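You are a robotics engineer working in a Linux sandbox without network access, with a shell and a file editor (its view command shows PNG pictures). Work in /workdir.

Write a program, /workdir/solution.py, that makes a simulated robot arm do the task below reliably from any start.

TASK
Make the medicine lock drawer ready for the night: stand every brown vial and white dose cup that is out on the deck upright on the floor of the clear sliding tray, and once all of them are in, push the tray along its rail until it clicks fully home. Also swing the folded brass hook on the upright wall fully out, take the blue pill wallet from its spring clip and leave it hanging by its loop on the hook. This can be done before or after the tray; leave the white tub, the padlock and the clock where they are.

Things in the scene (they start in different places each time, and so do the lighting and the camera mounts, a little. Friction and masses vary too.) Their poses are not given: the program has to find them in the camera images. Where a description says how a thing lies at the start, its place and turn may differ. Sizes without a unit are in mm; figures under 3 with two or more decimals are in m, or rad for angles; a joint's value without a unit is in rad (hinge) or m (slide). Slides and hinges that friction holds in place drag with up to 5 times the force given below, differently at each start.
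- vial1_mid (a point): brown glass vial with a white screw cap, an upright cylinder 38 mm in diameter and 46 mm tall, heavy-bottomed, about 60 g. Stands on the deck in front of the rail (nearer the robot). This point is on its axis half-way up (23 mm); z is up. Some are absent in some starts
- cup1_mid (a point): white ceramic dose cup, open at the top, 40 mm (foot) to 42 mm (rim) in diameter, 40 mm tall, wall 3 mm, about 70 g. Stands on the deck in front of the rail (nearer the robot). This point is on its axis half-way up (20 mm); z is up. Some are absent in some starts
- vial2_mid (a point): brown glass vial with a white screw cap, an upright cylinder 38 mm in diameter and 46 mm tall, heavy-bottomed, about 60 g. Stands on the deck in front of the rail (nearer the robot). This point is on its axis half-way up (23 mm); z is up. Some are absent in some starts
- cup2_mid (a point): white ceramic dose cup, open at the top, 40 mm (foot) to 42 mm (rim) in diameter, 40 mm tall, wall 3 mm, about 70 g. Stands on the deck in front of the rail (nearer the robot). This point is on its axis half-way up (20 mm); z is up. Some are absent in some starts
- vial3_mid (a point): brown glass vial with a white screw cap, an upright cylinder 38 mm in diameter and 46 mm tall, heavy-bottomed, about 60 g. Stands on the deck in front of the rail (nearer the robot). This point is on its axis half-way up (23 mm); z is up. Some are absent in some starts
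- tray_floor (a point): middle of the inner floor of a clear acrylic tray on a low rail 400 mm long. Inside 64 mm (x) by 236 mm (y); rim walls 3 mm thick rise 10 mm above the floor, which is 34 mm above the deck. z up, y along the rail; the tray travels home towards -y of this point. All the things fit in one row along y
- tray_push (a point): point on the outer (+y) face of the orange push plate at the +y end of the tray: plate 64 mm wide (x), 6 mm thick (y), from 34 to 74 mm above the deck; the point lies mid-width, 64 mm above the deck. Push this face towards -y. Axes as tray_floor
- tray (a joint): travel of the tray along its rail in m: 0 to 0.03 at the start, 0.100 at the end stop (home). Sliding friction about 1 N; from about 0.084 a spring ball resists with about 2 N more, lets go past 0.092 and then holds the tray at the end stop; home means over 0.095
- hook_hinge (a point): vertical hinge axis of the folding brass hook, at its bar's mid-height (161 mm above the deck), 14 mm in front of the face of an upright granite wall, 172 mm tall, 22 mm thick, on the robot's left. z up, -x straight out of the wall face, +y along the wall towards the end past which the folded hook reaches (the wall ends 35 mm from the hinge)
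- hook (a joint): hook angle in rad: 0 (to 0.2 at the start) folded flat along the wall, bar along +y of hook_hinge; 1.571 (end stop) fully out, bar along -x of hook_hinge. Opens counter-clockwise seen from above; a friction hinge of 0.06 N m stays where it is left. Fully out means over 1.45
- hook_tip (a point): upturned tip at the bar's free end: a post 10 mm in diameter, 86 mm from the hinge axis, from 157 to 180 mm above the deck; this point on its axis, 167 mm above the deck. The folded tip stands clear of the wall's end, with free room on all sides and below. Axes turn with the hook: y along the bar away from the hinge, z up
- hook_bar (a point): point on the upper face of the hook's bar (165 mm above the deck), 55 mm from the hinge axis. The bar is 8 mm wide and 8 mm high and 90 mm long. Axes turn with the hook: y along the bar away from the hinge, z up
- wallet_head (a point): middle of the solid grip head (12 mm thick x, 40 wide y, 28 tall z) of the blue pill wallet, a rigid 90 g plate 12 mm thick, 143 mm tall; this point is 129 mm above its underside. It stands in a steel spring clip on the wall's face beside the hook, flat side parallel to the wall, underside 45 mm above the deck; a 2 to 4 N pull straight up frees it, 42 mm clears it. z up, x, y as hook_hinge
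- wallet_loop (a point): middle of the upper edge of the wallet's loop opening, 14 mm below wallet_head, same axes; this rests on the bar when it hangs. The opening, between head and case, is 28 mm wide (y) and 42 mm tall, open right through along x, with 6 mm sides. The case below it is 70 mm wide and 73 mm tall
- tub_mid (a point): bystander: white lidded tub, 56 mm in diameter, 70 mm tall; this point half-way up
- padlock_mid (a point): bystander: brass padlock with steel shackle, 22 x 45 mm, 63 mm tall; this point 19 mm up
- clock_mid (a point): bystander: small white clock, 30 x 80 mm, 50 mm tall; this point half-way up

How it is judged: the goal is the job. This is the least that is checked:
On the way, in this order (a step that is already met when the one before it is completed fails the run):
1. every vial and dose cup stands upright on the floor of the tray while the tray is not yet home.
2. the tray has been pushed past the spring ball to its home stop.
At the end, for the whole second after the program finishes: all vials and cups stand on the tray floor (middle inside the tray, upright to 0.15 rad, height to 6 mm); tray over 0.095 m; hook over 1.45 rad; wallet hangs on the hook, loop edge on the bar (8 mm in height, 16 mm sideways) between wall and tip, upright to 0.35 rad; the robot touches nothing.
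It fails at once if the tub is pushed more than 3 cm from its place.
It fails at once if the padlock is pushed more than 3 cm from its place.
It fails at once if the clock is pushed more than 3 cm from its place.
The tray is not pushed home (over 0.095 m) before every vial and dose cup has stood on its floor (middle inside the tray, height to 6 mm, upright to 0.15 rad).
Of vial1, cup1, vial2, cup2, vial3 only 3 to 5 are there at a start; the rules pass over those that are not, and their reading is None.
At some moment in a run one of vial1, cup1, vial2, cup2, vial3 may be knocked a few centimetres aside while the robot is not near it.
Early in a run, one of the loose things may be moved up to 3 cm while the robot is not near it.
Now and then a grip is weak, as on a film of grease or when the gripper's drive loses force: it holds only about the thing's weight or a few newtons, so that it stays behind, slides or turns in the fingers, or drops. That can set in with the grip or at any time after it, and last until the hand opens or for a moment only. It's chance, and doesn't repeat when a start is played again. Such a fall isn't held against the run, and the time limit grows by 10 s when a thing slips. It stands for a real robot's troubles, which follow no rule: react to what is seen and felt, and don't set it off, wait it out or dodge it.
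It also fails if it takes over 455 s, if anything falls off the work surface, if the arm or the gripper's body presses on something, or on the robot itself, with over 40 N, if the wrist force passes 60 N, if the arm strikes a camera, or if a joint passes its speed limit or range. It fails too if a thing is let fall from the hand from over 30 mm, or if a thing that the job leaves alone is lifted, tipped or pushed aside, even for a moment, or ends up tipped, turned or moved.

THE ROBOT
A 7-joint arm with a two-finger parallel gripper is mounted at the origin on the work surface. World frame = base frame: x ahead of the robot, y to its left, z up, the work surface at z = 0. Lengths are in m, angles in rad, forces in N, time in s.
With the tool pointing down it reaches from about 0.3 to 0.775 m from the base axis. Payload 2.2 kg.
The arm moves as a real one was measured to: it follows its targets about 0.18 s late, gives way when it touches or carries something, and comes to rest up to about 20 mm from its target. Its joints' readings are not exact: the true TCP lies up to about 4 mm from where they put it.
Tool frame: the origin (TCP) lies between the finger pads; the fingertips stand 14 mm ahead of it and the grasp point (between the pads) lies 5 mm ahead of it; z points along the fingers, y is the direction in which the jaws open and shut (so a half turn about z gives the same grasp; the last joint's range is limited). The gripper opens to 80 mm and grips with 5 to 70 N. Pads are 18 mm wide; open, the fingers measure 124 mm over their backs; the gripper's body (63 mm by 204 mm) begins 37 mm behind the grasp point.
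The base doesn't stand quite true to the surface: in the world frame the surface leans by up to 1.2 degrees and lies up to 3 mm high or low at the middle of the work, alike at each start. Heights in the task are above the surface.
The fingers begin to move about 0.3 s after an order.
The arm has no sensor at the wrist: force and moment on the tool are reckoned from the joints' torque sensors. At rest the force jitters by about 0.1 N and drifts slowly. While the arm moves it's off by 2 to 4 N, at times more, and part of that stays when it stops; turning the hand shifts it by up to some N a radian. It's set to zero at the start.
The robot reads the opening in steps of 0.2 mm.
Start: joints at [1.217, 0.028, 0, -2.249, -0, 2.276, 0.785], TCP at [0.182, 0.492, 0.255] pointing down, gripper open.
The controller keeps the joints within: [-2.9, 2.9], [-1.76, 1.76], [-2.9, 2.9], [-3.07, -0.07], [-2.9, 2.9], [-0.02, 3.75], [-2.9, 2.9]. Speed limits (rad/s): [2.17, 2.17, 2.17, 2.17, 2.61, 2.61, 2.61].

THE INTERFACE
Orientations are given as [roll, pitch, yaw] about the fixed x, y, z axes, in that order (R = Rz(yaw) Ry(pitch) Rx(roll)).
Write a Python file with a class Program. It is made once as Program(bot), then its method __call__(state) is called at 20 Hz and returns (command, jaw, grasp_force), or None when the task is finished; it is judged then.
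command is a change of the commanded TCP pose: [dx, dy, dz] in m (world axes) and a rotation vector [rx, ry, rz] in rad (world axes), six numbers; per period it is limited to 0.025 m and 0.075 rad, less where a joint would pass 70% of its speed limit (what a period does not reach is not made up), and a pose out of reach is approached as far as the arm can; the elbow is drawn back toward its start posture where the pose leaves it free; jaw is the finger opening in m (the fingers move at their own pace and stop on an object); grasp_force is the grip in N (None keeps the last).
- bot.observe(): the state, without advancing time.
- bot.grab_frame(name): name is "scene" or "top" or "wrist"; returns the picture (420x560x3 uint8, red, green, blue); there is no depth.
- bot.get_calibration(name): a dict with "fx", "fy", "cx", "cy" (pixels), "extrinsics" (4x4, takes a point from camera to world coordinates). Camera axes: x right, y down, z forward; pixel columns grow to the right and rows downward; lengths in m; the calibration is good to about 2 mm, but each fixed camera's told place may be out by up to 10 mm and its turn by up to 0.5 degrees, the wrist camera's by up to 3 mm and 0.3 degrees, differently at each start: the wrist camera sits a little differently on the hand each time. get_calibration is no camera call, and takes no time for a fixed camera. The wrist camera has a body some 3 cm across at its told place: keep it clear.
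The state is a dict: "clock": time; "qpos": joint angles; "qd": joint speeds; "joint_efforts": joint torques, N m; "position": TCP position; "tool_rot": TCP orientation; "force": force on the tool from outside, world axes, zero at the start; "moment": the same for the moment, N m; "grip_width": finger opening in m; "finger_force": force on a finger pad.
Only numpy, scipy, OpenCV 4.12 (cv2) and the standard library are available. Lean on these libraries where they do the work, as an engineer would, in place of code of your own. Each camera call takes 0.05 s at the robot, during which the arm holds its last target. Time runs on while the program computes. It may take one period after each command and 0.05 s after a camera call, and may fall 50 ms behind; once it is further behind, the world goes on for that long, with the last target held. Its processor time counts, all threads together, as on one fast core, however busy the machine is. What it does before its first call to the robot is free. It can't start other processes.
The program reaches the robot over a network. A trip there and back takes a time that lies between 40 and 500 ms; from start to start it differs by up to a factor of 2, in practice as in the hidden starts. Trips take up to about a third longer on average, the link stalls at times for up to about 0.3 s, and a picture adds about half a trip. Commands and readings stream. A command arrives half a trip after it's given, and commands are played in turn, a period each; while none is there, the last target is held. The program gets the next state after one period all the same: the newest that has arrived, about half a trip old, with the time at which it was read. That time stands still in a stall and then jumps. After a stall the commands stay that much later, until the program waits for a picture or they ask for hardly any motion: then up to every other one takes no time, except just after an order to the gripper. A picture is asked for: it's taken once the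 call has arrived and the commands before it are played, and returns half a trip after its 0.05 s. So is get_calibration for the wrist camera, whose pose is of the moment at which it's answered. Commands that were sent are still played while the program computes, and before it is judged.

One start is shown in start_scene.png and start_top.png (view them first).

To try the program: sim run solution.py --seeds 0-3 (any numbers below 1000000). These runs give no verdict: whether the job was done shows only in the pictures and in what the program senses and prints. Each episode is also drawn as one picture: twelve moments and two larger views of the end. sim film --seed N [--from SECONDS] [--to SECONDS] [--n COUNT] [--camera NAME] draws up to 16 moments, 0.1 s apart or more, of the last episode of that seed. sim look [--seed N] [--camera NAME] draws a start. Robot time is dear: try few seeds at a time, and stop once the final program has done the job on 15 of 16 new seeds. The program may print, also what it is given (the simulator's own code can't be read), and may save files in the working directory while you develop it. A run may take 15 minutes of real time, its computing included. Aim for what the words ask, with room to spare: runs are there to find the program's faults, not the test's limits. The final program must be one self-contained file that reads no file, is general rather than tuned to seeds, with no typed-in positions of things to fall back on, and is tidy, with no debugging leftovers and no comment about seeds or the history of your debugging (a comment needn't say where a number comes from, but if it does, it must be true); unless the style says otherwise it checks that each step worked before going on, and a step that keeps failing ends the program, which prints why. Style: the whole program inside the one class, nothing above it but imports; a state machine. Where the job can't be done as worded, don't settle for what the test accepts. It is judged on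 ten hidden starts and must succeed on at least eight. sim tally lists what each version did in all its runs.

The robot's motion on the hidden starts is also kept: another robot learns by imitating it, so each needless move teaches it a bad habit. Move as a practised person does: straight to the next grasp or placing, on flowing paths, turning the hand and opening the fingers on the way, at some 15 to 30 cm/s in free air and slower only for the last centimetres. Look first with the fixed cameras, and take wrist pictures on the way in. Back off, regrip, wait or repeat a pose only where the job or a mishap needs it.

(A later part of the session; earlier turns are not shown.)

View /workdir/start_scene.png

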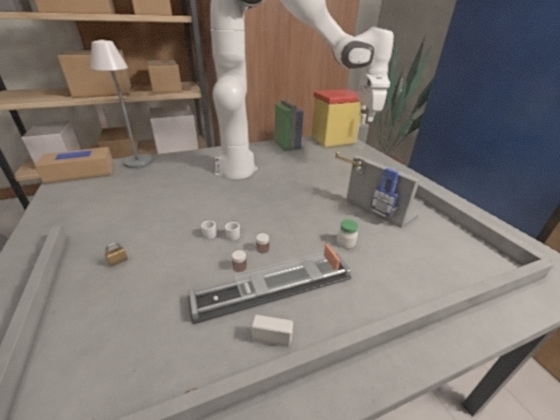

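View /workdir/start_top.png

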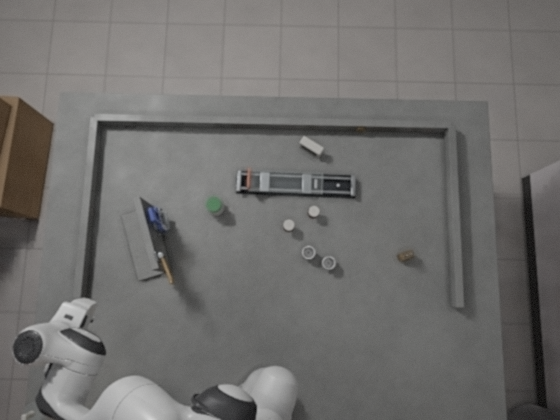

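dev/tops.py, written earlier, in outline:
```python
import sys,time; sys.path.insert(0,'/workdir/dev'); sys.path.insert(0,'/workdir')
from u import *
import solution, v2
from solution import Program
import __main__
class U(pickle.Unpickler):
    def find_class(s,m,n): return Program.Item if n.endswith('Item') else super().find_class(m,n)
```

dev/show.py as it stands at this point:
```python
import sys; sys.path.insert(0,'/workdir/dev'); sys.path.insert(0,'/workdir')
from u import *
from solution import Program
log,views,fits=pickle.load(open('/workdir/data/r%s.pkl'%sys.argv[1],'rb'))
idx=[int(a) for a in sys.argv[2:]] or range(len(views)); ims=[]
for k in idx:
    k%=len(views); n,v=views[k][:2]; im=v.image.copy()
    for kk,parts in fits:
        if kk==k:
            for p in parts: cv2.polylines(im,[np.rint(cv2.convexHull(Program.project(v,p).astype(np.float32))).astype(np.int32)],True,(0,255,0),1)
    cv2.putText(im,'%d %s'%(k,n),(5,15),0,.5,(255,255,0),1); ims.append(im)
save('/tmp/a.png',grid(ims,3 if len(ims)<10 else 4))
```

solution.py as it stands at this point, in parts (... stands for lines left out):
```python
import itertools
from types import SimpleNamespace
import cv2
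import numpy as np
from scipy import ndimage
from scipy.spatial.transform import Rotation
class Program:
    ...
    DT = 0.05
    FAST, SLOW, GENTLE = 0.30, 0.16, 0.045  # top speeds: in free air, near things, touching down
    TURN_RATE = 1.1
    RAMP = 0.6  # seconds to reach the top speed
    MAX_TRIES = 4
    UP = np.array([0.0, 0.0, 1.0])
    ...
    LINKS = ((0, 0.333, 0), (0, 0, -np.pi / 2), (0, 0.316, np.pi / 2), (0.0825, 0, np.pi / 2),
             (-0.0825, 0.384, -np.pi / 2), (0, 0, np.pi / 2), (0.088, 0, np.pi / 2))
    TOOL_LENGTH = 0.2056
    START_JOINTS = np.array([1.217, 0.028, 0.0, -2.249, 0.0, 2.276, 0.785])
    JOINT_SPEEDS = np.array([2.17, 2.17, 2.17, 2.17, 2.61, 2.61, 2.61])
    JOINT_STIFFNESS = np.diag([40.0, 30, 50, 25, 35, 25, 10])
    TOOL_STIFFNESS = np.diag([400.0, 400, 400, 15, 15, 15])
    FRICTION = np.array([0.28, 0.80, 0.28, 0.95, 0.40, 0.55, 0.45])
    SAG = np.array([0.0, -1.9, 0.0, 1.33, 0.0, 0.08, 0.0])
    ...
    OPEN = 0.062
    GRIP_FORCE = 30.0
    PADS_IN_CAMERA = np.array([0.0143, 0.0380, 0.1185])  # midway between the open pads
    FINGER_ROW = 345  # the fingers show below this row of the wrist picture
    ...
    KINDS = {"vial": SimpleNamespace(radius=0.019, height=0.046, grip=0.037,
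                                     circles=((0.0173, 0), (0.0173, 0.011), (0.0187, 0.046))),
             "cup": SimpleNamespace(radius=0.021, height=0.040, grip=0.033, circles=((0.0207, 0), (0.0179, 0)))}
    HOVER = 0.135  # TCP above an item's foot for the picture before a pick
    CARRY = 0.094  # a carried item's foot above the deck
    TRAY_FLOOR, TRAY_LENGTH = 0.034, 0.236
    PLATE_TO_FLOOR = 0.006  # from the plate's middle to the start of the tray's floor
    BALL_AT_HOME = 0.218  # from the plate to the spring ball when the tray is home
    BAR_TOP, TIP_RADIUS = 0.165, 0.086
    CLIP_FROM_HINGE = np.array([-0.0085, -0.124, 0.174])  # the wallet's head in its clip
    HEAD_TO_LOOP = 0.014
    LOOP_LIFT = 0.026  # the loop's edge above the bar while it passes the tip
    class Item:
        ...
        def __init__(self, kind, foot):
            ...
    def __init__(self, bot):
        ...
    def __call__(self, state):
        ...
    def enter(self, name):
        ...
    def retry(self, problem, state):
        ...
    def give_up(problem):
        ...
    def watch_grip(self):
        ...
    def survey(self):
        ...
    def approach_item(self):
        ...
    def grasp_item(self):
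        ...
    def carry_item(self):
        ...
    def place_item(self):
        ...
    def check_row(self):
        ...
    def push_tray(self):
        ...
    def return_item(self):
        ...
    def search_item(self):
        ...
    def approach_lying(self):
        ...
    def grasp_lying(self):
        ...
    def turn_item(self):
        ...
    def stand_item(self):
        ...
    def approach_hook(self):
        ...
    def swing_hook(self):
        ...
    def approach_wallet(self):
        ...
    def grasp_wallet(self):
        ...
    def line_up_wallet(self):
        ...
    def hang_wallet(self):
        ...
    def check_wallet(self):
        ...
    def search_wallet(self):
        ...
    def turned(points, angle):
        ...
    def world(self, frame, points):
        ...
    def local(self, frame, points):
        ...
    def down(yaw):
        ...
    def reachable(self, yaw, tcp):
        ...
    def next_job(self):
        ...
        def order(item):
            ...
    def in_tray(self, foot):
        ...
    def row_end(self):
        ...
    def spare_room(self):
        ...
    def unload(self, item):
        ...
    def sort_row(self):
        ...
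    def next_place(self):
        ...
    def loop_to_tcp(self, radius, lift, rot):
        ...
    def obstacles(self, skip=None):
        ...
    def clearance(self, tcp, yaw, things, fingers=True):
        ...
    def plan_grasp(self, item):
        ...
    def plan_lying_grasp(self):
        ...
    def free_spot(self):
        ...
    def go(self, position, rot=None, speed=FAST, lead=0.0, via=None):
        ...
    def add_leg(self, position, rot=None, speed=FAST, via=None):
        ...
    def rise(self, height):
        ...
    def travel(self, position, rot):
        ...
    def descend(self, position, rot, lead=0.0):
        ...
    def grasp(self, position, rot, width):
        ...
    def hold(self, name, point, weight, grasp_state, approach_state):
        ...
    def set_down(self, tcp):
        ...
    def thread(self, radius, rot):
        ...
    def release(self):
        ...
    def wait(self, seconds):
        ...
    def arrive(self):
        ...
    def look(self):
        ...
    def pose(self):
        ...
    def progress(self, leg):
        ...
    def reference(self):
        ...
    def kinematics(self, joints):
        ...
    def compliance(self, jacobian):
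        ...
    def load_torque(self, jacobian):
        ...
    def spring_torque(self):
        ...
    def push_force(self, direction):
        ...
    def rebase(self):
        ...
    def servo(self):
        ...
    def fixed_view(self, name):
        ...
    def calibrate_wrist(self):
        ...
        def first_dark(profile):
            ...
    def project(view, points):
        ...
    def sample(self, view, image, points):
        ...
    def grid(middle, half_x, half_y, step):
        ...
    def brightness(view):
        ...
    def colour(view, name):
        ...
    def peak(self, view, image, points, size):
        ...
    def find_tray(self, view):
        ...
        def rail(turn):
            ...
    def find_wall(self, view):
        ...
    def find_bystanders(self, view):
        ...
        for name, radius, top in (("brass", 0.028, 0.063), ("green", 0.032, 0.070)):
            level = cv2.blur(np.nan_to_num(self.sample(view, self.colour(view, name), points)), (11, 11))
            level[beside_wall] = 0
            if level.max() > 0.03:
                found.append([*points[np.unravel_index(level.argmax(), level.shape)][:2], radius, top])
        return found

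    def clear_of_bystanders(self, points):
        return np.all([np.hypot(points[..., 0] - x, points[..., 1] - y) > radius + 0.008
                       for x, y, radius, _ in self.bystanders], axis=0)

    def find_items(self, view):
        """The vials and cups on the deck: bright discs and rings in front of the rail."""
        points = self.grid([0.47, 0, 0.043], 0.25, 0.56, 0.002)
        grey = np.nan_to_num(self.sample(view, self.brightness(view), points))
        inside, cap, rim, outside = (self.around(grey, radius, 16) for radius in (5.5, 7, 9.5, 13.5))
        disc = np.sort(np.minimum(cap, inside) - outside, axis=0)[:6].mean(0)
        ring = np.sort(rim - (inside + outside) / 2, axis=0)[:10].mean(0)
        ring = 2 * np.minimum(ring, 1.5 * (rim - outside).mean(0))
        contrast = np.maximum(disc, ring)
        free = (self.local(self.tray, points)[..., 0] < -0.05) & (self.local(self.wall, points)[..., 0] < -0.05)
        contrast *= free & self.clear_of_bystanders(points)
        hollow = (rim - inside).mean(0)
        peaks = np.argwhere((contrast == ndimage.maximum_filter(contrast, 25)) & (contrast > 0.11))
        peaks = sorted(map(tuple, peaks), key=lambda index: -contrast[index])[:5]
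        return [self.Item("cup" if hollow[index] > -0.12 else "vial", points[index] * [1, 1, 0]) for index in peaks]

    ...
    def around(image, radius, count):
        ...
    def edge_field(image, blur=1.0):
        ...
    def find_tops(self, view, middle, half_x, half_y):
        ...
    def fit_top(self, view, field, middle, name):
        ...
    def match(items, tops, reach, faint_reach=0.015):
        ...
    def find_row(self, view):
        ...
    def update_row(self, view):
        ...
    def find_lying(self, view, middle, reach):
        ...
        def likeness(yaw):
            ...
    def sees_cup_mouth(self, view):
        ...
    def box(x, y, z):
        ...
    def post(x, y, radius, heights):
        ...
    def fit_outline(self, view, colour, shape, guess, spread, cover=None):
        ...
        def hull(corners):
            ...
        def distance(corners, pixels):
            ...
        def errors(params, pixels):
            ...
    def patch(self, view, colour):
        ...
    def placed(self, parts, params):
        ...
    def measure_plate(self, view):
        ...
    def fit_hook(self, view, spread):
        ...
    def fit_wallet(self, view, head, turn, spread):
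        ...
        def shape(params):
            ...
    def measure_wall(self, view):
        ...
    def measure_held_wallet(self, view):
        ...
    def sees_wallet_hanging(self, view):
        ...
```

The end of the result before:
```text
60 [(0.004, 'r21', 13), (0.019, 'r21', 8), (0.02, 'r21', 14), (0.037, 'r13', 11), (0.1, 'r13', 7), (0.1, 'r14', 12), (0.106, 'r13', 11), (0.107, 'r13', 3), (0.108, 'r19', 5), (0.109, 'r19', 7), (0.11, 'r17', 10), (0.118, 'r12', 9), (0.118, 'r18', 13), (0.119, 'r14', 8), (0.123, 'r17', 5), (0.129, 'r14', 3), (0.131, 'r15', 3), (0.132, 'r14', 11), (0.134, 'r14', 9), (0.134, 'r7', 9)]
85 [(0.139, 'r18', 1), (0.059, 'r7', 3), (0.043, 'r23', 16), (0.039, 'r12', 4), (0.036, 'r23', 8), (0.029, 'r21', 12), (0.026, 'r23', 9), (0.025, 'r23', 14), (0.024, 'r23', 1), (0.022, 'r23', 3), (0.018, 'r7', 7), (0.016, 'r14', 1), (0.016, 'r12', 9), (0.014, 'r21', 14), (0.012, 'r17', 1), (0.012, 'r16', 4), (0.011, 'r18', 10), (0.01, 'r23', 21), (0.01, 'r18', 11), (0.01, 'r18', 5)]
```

```bash
cd /workdir && python3 dev/show.py 18 1; cp /tmp/a.png /tmp/b1.png; python3 dev/show.py 13 11; cp /tmp/a.png /tmp/b2.png; python3 dev/show.py 7 3; cp /tmp/a.png /tmp/b3.png; python3 dev/show.py 21 7;  python3 - <<'P'
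import cv2,numpy as np
cv2.imwrite('/tmp/a.png',np.hstack([cv2.imread('/tmp/%s.png'%n)[:,:560] for n in('b1','b2','b3','a')]))
P
python3 - <<'P'
s=open('/workdir/solution.py').read()
a='''        free = (self.local(self.tray, points)[..., 0] < -0.05) & (self.local(self.wall, points)[..., 0] < -0.05)
        contrast *= free & self.clear_of_bystanders(points)
'''
b='''        contrast *= self.on_open_deck(points)
'''
assert a in s; s=s.replace(a,b)
a='''    def clear_of_bystanders(self, points):
'''
b='''    def beside_rail(self, points):
        """Which points lie in front of the rail or off one of its ends."""
        x, y, _ = np.moveaxis(self.local(self.tray, points), -1, 0)
        return (x < -0.045) | (x < 0.04) & (abs(y + self.tray.to_go + 0.075) > 0.215)

    def on_open_deck(self, points):
        """Which points lie where an item can stand on the deck."""
        x, y, _ = np.moveaxis(self.local(self.wall, points), -1, 0)
        return self.beside_rail(points) & (x < -0.045) & self.clear_of_bystanders(points)

    def clear_of_bystanders(self, points):
'''
assert a in s; s=s.replace(a,b)
open('/workdir/solution.py','w').write(s)
P
cat > dev/survey.py <<'P'
import sys,glob; sys.path.insert(0,'/workdir/dev'); sys.path.insert(0,'/workdir')
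from tops import *
from types import SimpleNamespace as NS
ims=[]
for f in sys.argv[1:]:
    d=pickle.load(open(f,'rb'))
    if len(d)==2: im,c=d; T=np.array(c['extrinsics']); v=NS(image=im,lens=c,rot=T[:3,:3],eye=T[:3,3])
    else: v=d[1][0][1]
    P=Program(None); P.tray=P.find_tray(v); P.wall=P.find_wall(v)
    if not(P.tray and P.wall): print(f,'NO',P.tray,P.wall); ims.append(cv2.resize(v.image,(660,360))); continue
    P.bystanders=P.find_bystanders(v); P.items=P.find_items(v)
    print(f[5:-4],'turn %.2f go %.3f wall %s %.2f hook %.2f'%(P.tray.turn,P.tray.to_go,P.wall.origin[:2].round(2),P.wall.turn,P.hook_angle),len(P.bystanders),[(i.kind[0],*(P.local(P.tray,i.foot)[:2]*1e3).astype(int).tolist(),int(P.local(P.wall,i.foot)[0]*1e3),int(P.plan_grasp(i).room*1e3)) for i in P.items])
    g=P.grid([.55,0,.043],.30,.55,1/600)[::-1,::-1]; r=cv2.remap(v.image,P.project(v,g).astype(np.float32),None,cv2.INTER_CUBIC)[:360,:660].copy()
    m=P.on_open_deck(g)[:360,:660].astype(np.uint8); r[m>cv2.erode(m,None)]=(255,255,0)
    px=lambda p:(int((.55-p[1])*600),int((.85-p[0])*600))
    for i in P.items: cv2.circle(r,px(i.foot),20,(255,0,0) if i.kind=='vial' else (0,255,0),1)
    cv2.putText(r,f[5:-4],(5,15),0,.5,(255,255,0),1); ims.append(r)
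save('/tmp/s.png',grid(ims,3))
P
python3 dev/survey.py data/t10?.pkl data/t110.pkl data/r21.pkl
```

View /tmp/a.png

View /tmp/s.png

```text
t100 turn 0.03 go 0.079 wall [0.54 0.27] 1.51 hook 0.13 2 [('v', -346, -421, -616, 27), ('v', -164, -181, -362, 25), ('c', -230, -24, -210, 82)]
t101 turn -0.00 go 0.098 wall [0.49 0.26] 1.72 hook 0.20 2 [('c', -260, 100, -96, 23), ('c', -256, -269, -462, 61), ('v', -99, -100, -319, 15), ('v', -79, -420, -638, 25), ('v', -163, -146, -355, 18)]
t102 turn 0.06 go 0.084 wall [0.49 0.19] 1.60 hook 0.20 2 [('c', -166, -268, -476, 24), ('v', -89, -192, -399, 17)]
t103 turn -0.01 go 0.070 wall [0.48 0.26] 1.84 hook 0.15 2 [('v', -309, -415, -448, 22), ('v', -130, -303, -390, 25), ('v', -232, -172, -236, 79), ('c', -229, -458, -511, 19), ('c', -138, -383, -465, 21)]
t104 turn 0.06 go 0.074 wall [0.45 0.36] 1.51 hook 0.18 2 [('c', -90, -363, -590, 18), ('v', -102, -50, -281, 15), ('v', -197, -199, -439, 57)]
t105 turn -0.07 go 0.086 wall [0.52 0.25] 1.70 hook 0.13 2 [('c', -117, -122, -289, 15), ('v', -114, -260, -425, 25), ('v', -186, -135, -288, 22)]
t106 turn 0.10 go 0.095 wall [0.53 0.24] 1.66 hook 0.09 2 [('c', -112, -17, -262, 18), ('v', -278, -347, -593, 14), ('v', -95, -119, -363, 17), ('c', -162, -229, -474, 22), ('v', -48, 78, -165, 25)]
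t107 turn -0.09 go 0.094 wall [0.51 0.16] 1.77 hook 0.06 2 [('v', -229, -370, -522, 6), ('c', -138, 21, -173, 18), ('v', -178, -182, -357, 38), ('c', -46, -24, -244, -2)]
t108 turn -0.02 go 0.091 wall [0.5 0.3] 1.60 hook 0.14 2 [('c', -155, -87, -396, 21), ('v', -91, -270, -582, 18), ('c', -236, -137, -442, 25), ('v', -177, 63, -244, 43)]
t109 turn 0.04 go 0.095 wall [0.39 0.37] 1.59 hook 0.16 2 [('v', -156, -10, -408, 20), ('c', -239, -271, -671, 25), ('c', -174, -193, -592, 25)]
t110 turn -0.08 go 0.082 wall [0.44 0.38] 1.65 hook 0.09 2 [('c', -274, -328, -573, 19), ('c', -158, -102, -368, 21), ('v', -160, -370, -632, 25), ('v', -139, -237, -504, 15), ('v', -220, -226, -480, 15)]
r21 turn 0.10 go 0.090 wall [0.52 0.3 ] 1.51 hook 0.20 2 [('c', -99, -388, -612, 21), ('c', -104, -142, -370, 15), ('v', -166, -253, -488, 26), ('v', -22, 100, -117, 18)]
```

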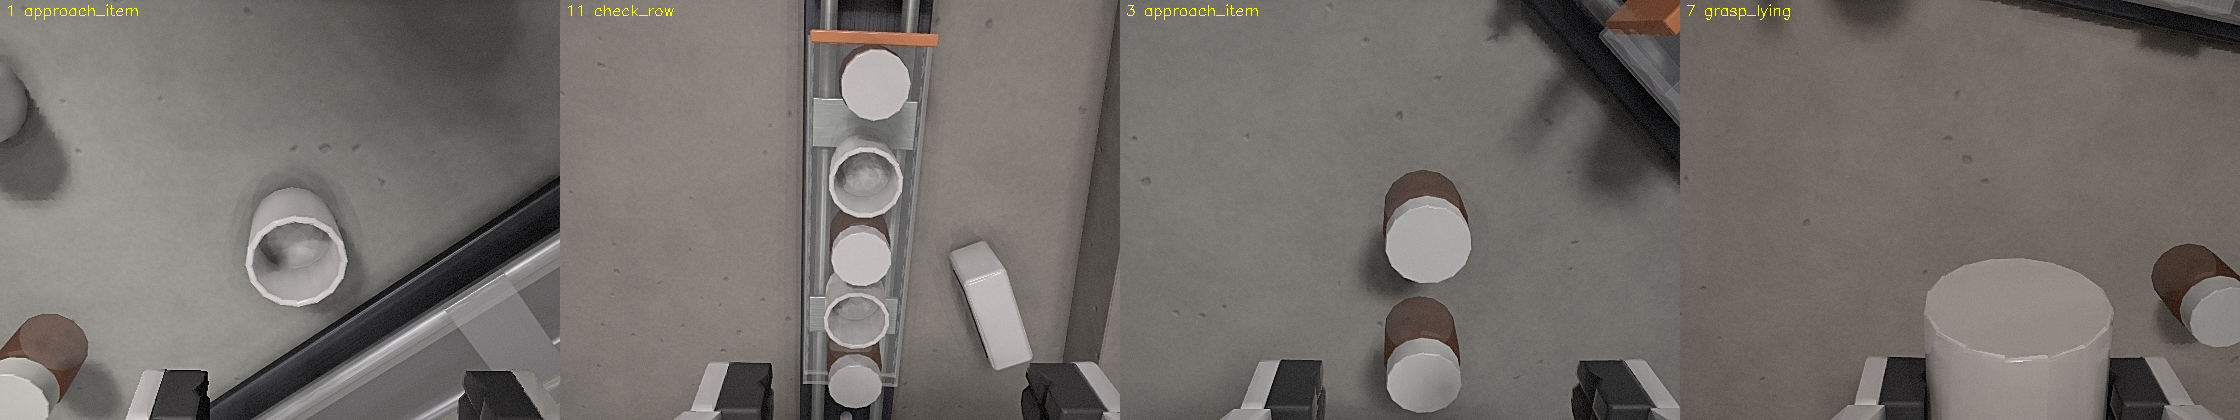

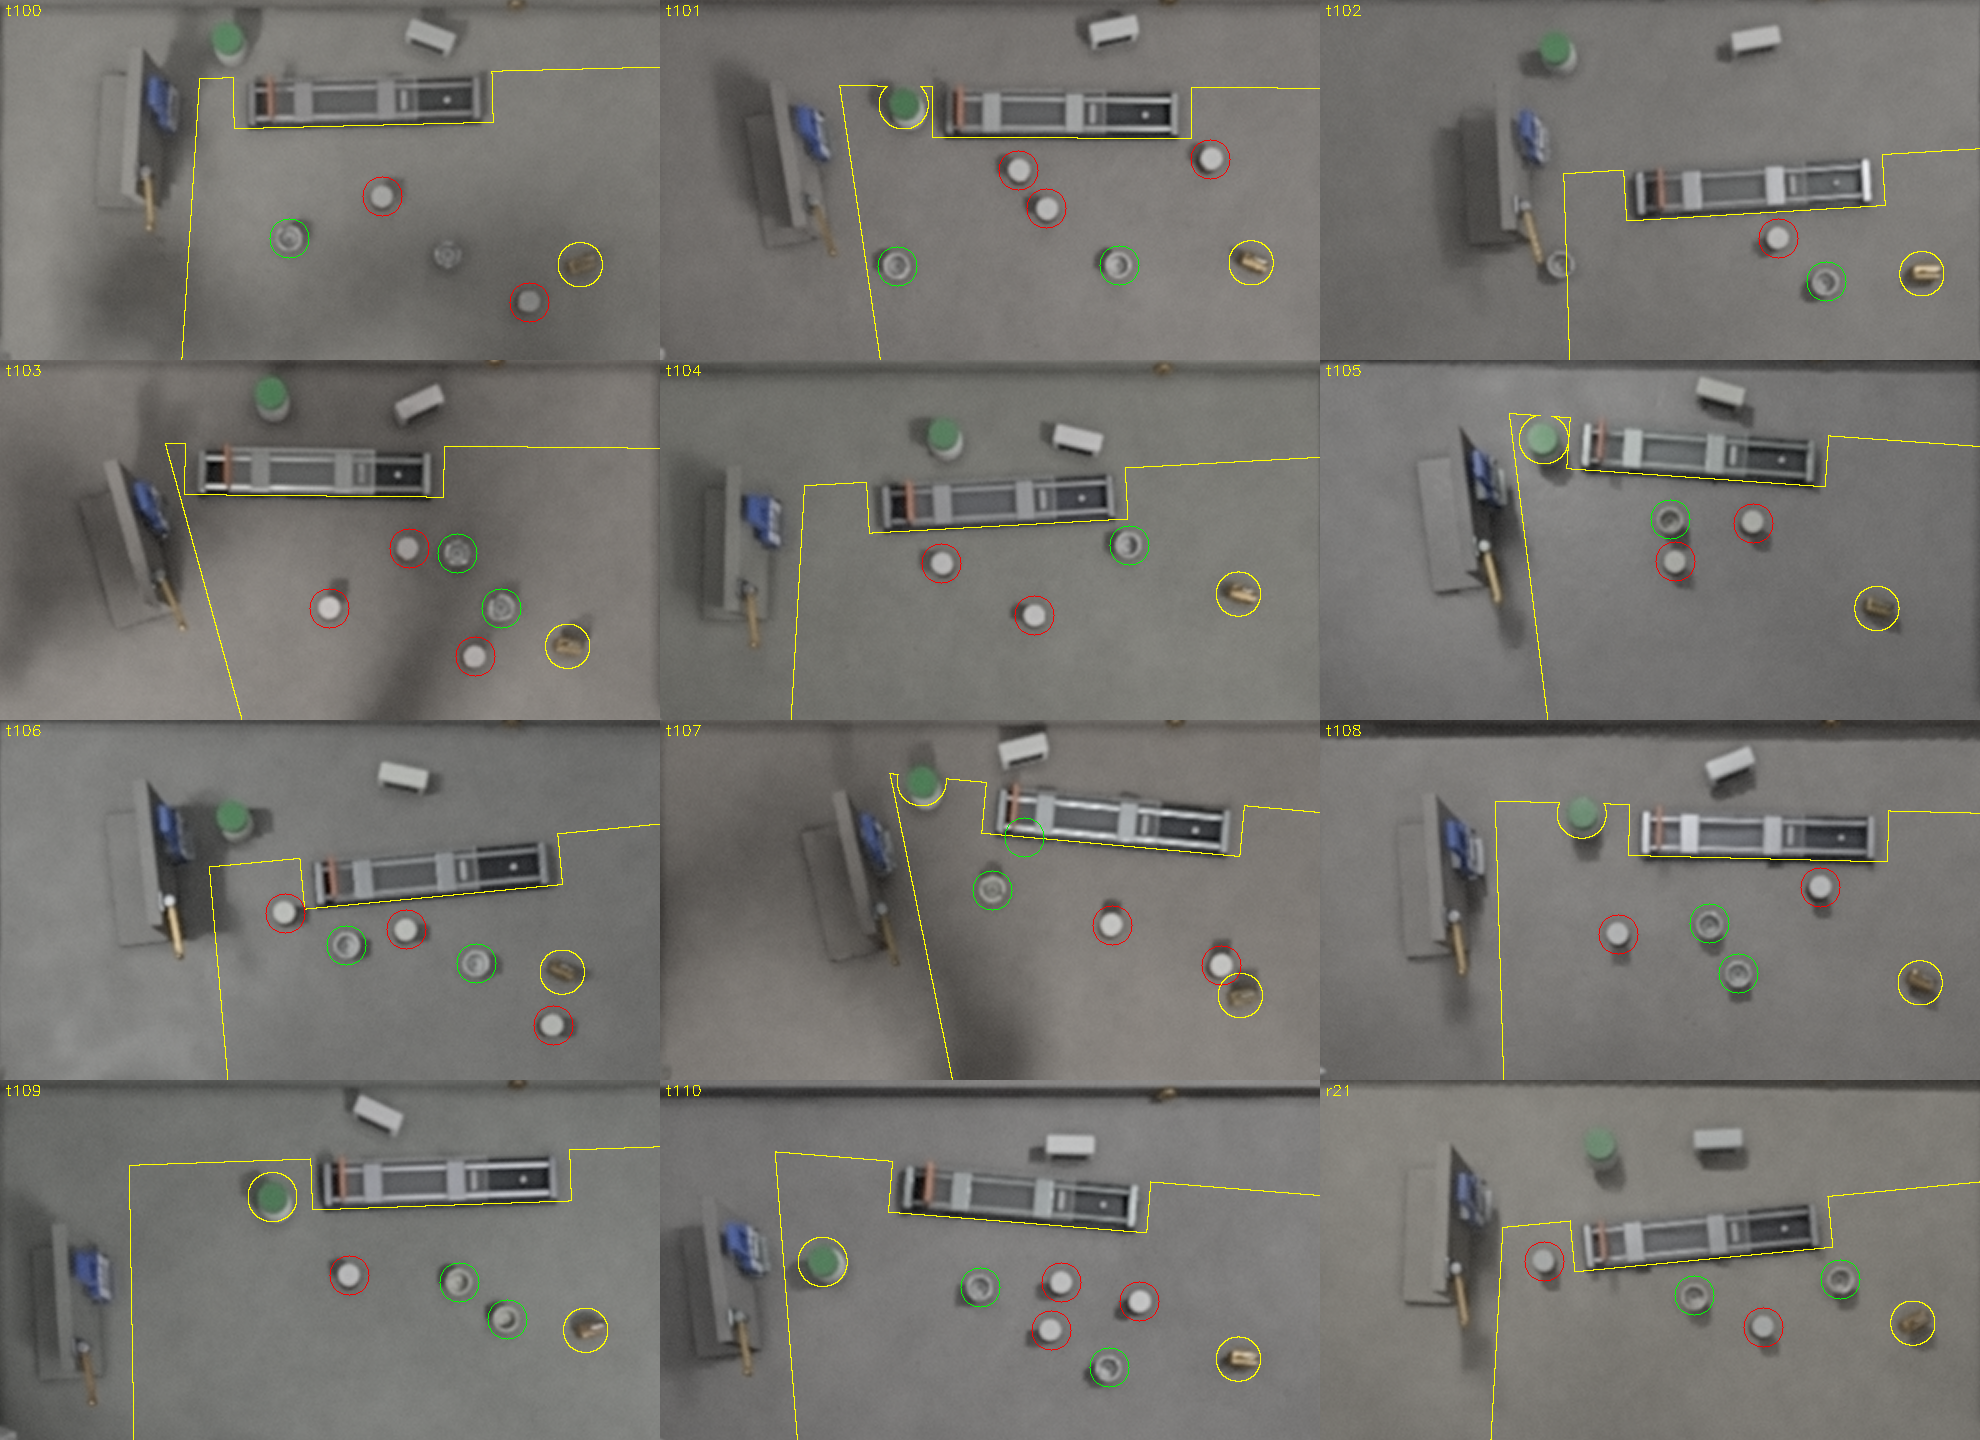

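```bash
cd /workdir && python3 dev/survey.py data/t11[1-9].pkl data/t12[0-2].pkl; cp /tmp/s.png /tmp/s1.png; python3 dev/survey.py data/t12[3-9].pkl data/t13?.pkl
```

View /tmp/s1.png

View /tmp/s.png

```text
t111 turn -0.09 go 0.088 wall [0.47 0.31] 1.72 hook 0.10 2 [('c', -305, -467, -620, 46), ('c', -156, -224, -421, 21), ('v', -137, -432, -626, 31), ('v', -149, -97, -299, 25)]
t112 turn 0.10 go 0.072 wall [0.49 0.27] 1.48 hook 0.14 2 [('c', -89, 113, -181, 43), ('v', -98, -187, -478, 19), ('v', -236, -144, -461, 23), ('c', -46, -254, -534, -2)]
t113 turn -0.04 go 0.094 wall [0.44 0.37] 1.71 hook 0.05 2 [('c', -138, -128, -508, 19), ('c', -218, -210, -574, 28), ('v', -217, -65, -432, 29), ('v', -301, -381, -728, 19)]
t114 turn 0.02 go 0.095 wall [0.47 0.16] 1.77 hook 0.20 2 [('c', -201, -259, -445, 26), ('v', -140, -7, -210, 23), ('v', -90, -182, -391, 17)]
t115 turn -0.01 go 0.091 wall [0.44 0.3 ] 1.81 hook 0.04 2 [('c', -158, -356, -502, 21), ('v', -268, -474, -587, 16), ('c', -132, -117, -278, 21), ('v', -180, -258, -402, 40), ('v', -165, -40, -194, 25)]
t116 turn 0.09 go 0.070 wall [0.52 0.18] 1.87 hook 0.06 2 [('v', -299, -355, -457, 29), ('c', -211, -429, -548, 17), ('v', -148, -93, -234, 25), ('c', -123, 14, -133, 18)]
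t117 turn -0.10 go 0.073 wall [0.51 0.35] 1.60 hook 0.08 2 [('c', -131, -334, -662, 21), ('v', -151, 23, -304, 15), ('v', -129, -252, -580, 25)]
t118 turn 0.04 go 0.090 wall [0.4  0.38] 1.53 hook 0.15 2 [('c', -197, 18, -267, 57), ('c', -174, -186, -470, 19), ('v', -327, -372, -667, 84), ('v', -242, -133, -422, 23), ('v', -121, -267, -548, 25)]
t119 turn -0.06 go 0.082 wall [0.43 0.32] 1.51 hook 0.18 2 [('c', -179, -285, -500, 39), ('v', -232, -130, -345, 23), ('v', -96, -89, -304, 17), ('c', -208, -397, -612, 47)]
t120 turn -0.02 go 0.096 wall [0.49 0.22] 1.74 hook 0.20 2 [('c', -196, 83, -150, 21), ('v', -98, -72, -322, 18), ('v', -100, -204, -451, 17)]
t121 turn 0.08 go 0.083 wall [0.43 0.37] 1.73 hook 0.06 2 [('c', -131, -212, -652, 21), ('c', -140, -56, -496, 17), ('v', -221, -36, -470, 18), ('v', -265, -153, -583, 29), ('v', -230, 225, -208, 80)]
t122 turn 0.02 go 0.090 wall [0.49 0.24] 1.57 hook 0.20 2 [('c', -212, -44, -166, 29), ('v', -162, -183, -304, 23), ('v', -209, -124, -246, 23)]
t123 turn 0.07 go 0.090 wall [0.5  0.25] 1.56 hook 0.20 2 [('c', -117, -78, -280, 19), ('v', -207, -259, -467, 67), ('v', -205, -10, -219, 29)]
t124 turn 0.09 go 0.093 wall [0.56 0.26] 1.78 hook 0.11 2 [('v', -192, -14, -286, 52), ('v', -235, -157, -423, 46), ('c', -157, 166, -109, 17)]
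t125 turn -0.05 go 0.073 wall [0.47 0.34] 1.55 hook 0.08 2 [('c', -114, 180, -172, 15), ('v', -157, -86, -437, 25), ('v', -133, -225, -576, 25), ('v', -229, -341, -688, 6), ('c', -247, -153, -500, 19)]
t126 turn -0.07 go 0.082 wall [0.5  0.22] 1.88 hook 0.12 2 [('c', -131, -92, -240, 21), ('v', -185, -280, -395, 14), ('v', -103, -298, -442, 14), ('v', -141, -223, -358, 23)]
t127 turn 0.09 go 0.085 wall [0.5  0.14] 1.84 hook 0.07 2 [('c', -171, -222, -347, 31), ('c', -114, -48, -186, 19), ('v', -128, 19, -117, 18), ('v', -243, 58, -57, 3)]
t128 turn 0.07 go 0.079 wall [0.5  0.32] 1.63 hook 0.15 2 [('v', -149, -334, -650, 25), ('c', -254, -60, -377, 36), ('v', -90, 112, -203, 17), ('c', -210, 28, -287, 35)]
t129 turn -0.08 go 0.083 wall [0.49 0.35] 1.82 hook 0.20 2 [('c', -142, -73, -355, 21), ('c', -210, -199, -451, 38), ('v', -225, -363, -601, 23), ('v', -301, -289, -506, 23)]
t130 turn 0.04 go 0.094 wall [0.46 0.34] 1.59 hook 0.20 2 [('c', -142, -100, -456, 19), ('v', -241, -90, -447, 27), ('v', -278, -203, -560, 46), ('v', -214, 184, -172, 44)]
t131 turn 0.05 go 0.096 wall [0.51 0.26] 1.53 hook 0.17 2 [('c', -281, -345, -558, 69), ('v', -257, -20, -232, 89), ('v', -199, -161, -367, 20), ('v', -128, -188, -388, 20)]
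t132 turn -0.06 go 0.070 wall [0.48 0.28] 1.82 hook 0.20 2 [('c', -163, -312, -498, 23), ('c', -103, -238, -447, 14), ('v', -122, -33, -246, 24), ('v', -143, -106, -309, 23), ('v', -167, -186, -377, 22)]
t133 turn -0.06 go 0.079 wall [0.42 0.3 ] 1.69 hook 0.17 2 [('c', -95, -71, -400, 13), ('v', -102, -264, -589, 15), ('c', -251, 191, -113, 27), ('v', -105, -142, -468, 16)]
t134 turn -0.09 go 0.091 wall [0.49 0.22] 1.81 hook 0.04 2 [('c', -152, -339, -547, 19), ('c', -149, 141, -93, 20), ('v', -136, -42, -271, 17), ('v', -94, -92, -332, 12), ('v', -117, -193, -420, 25)]
t135 turn -0.07 go 0.070 wall [0.41 0.3 ] 1.89 hook 0.20 2 [('c', -135, -120, -336, 21), ('c', -254, -85, -258, 25), ('v', -239, -330, -491, 99)]
```

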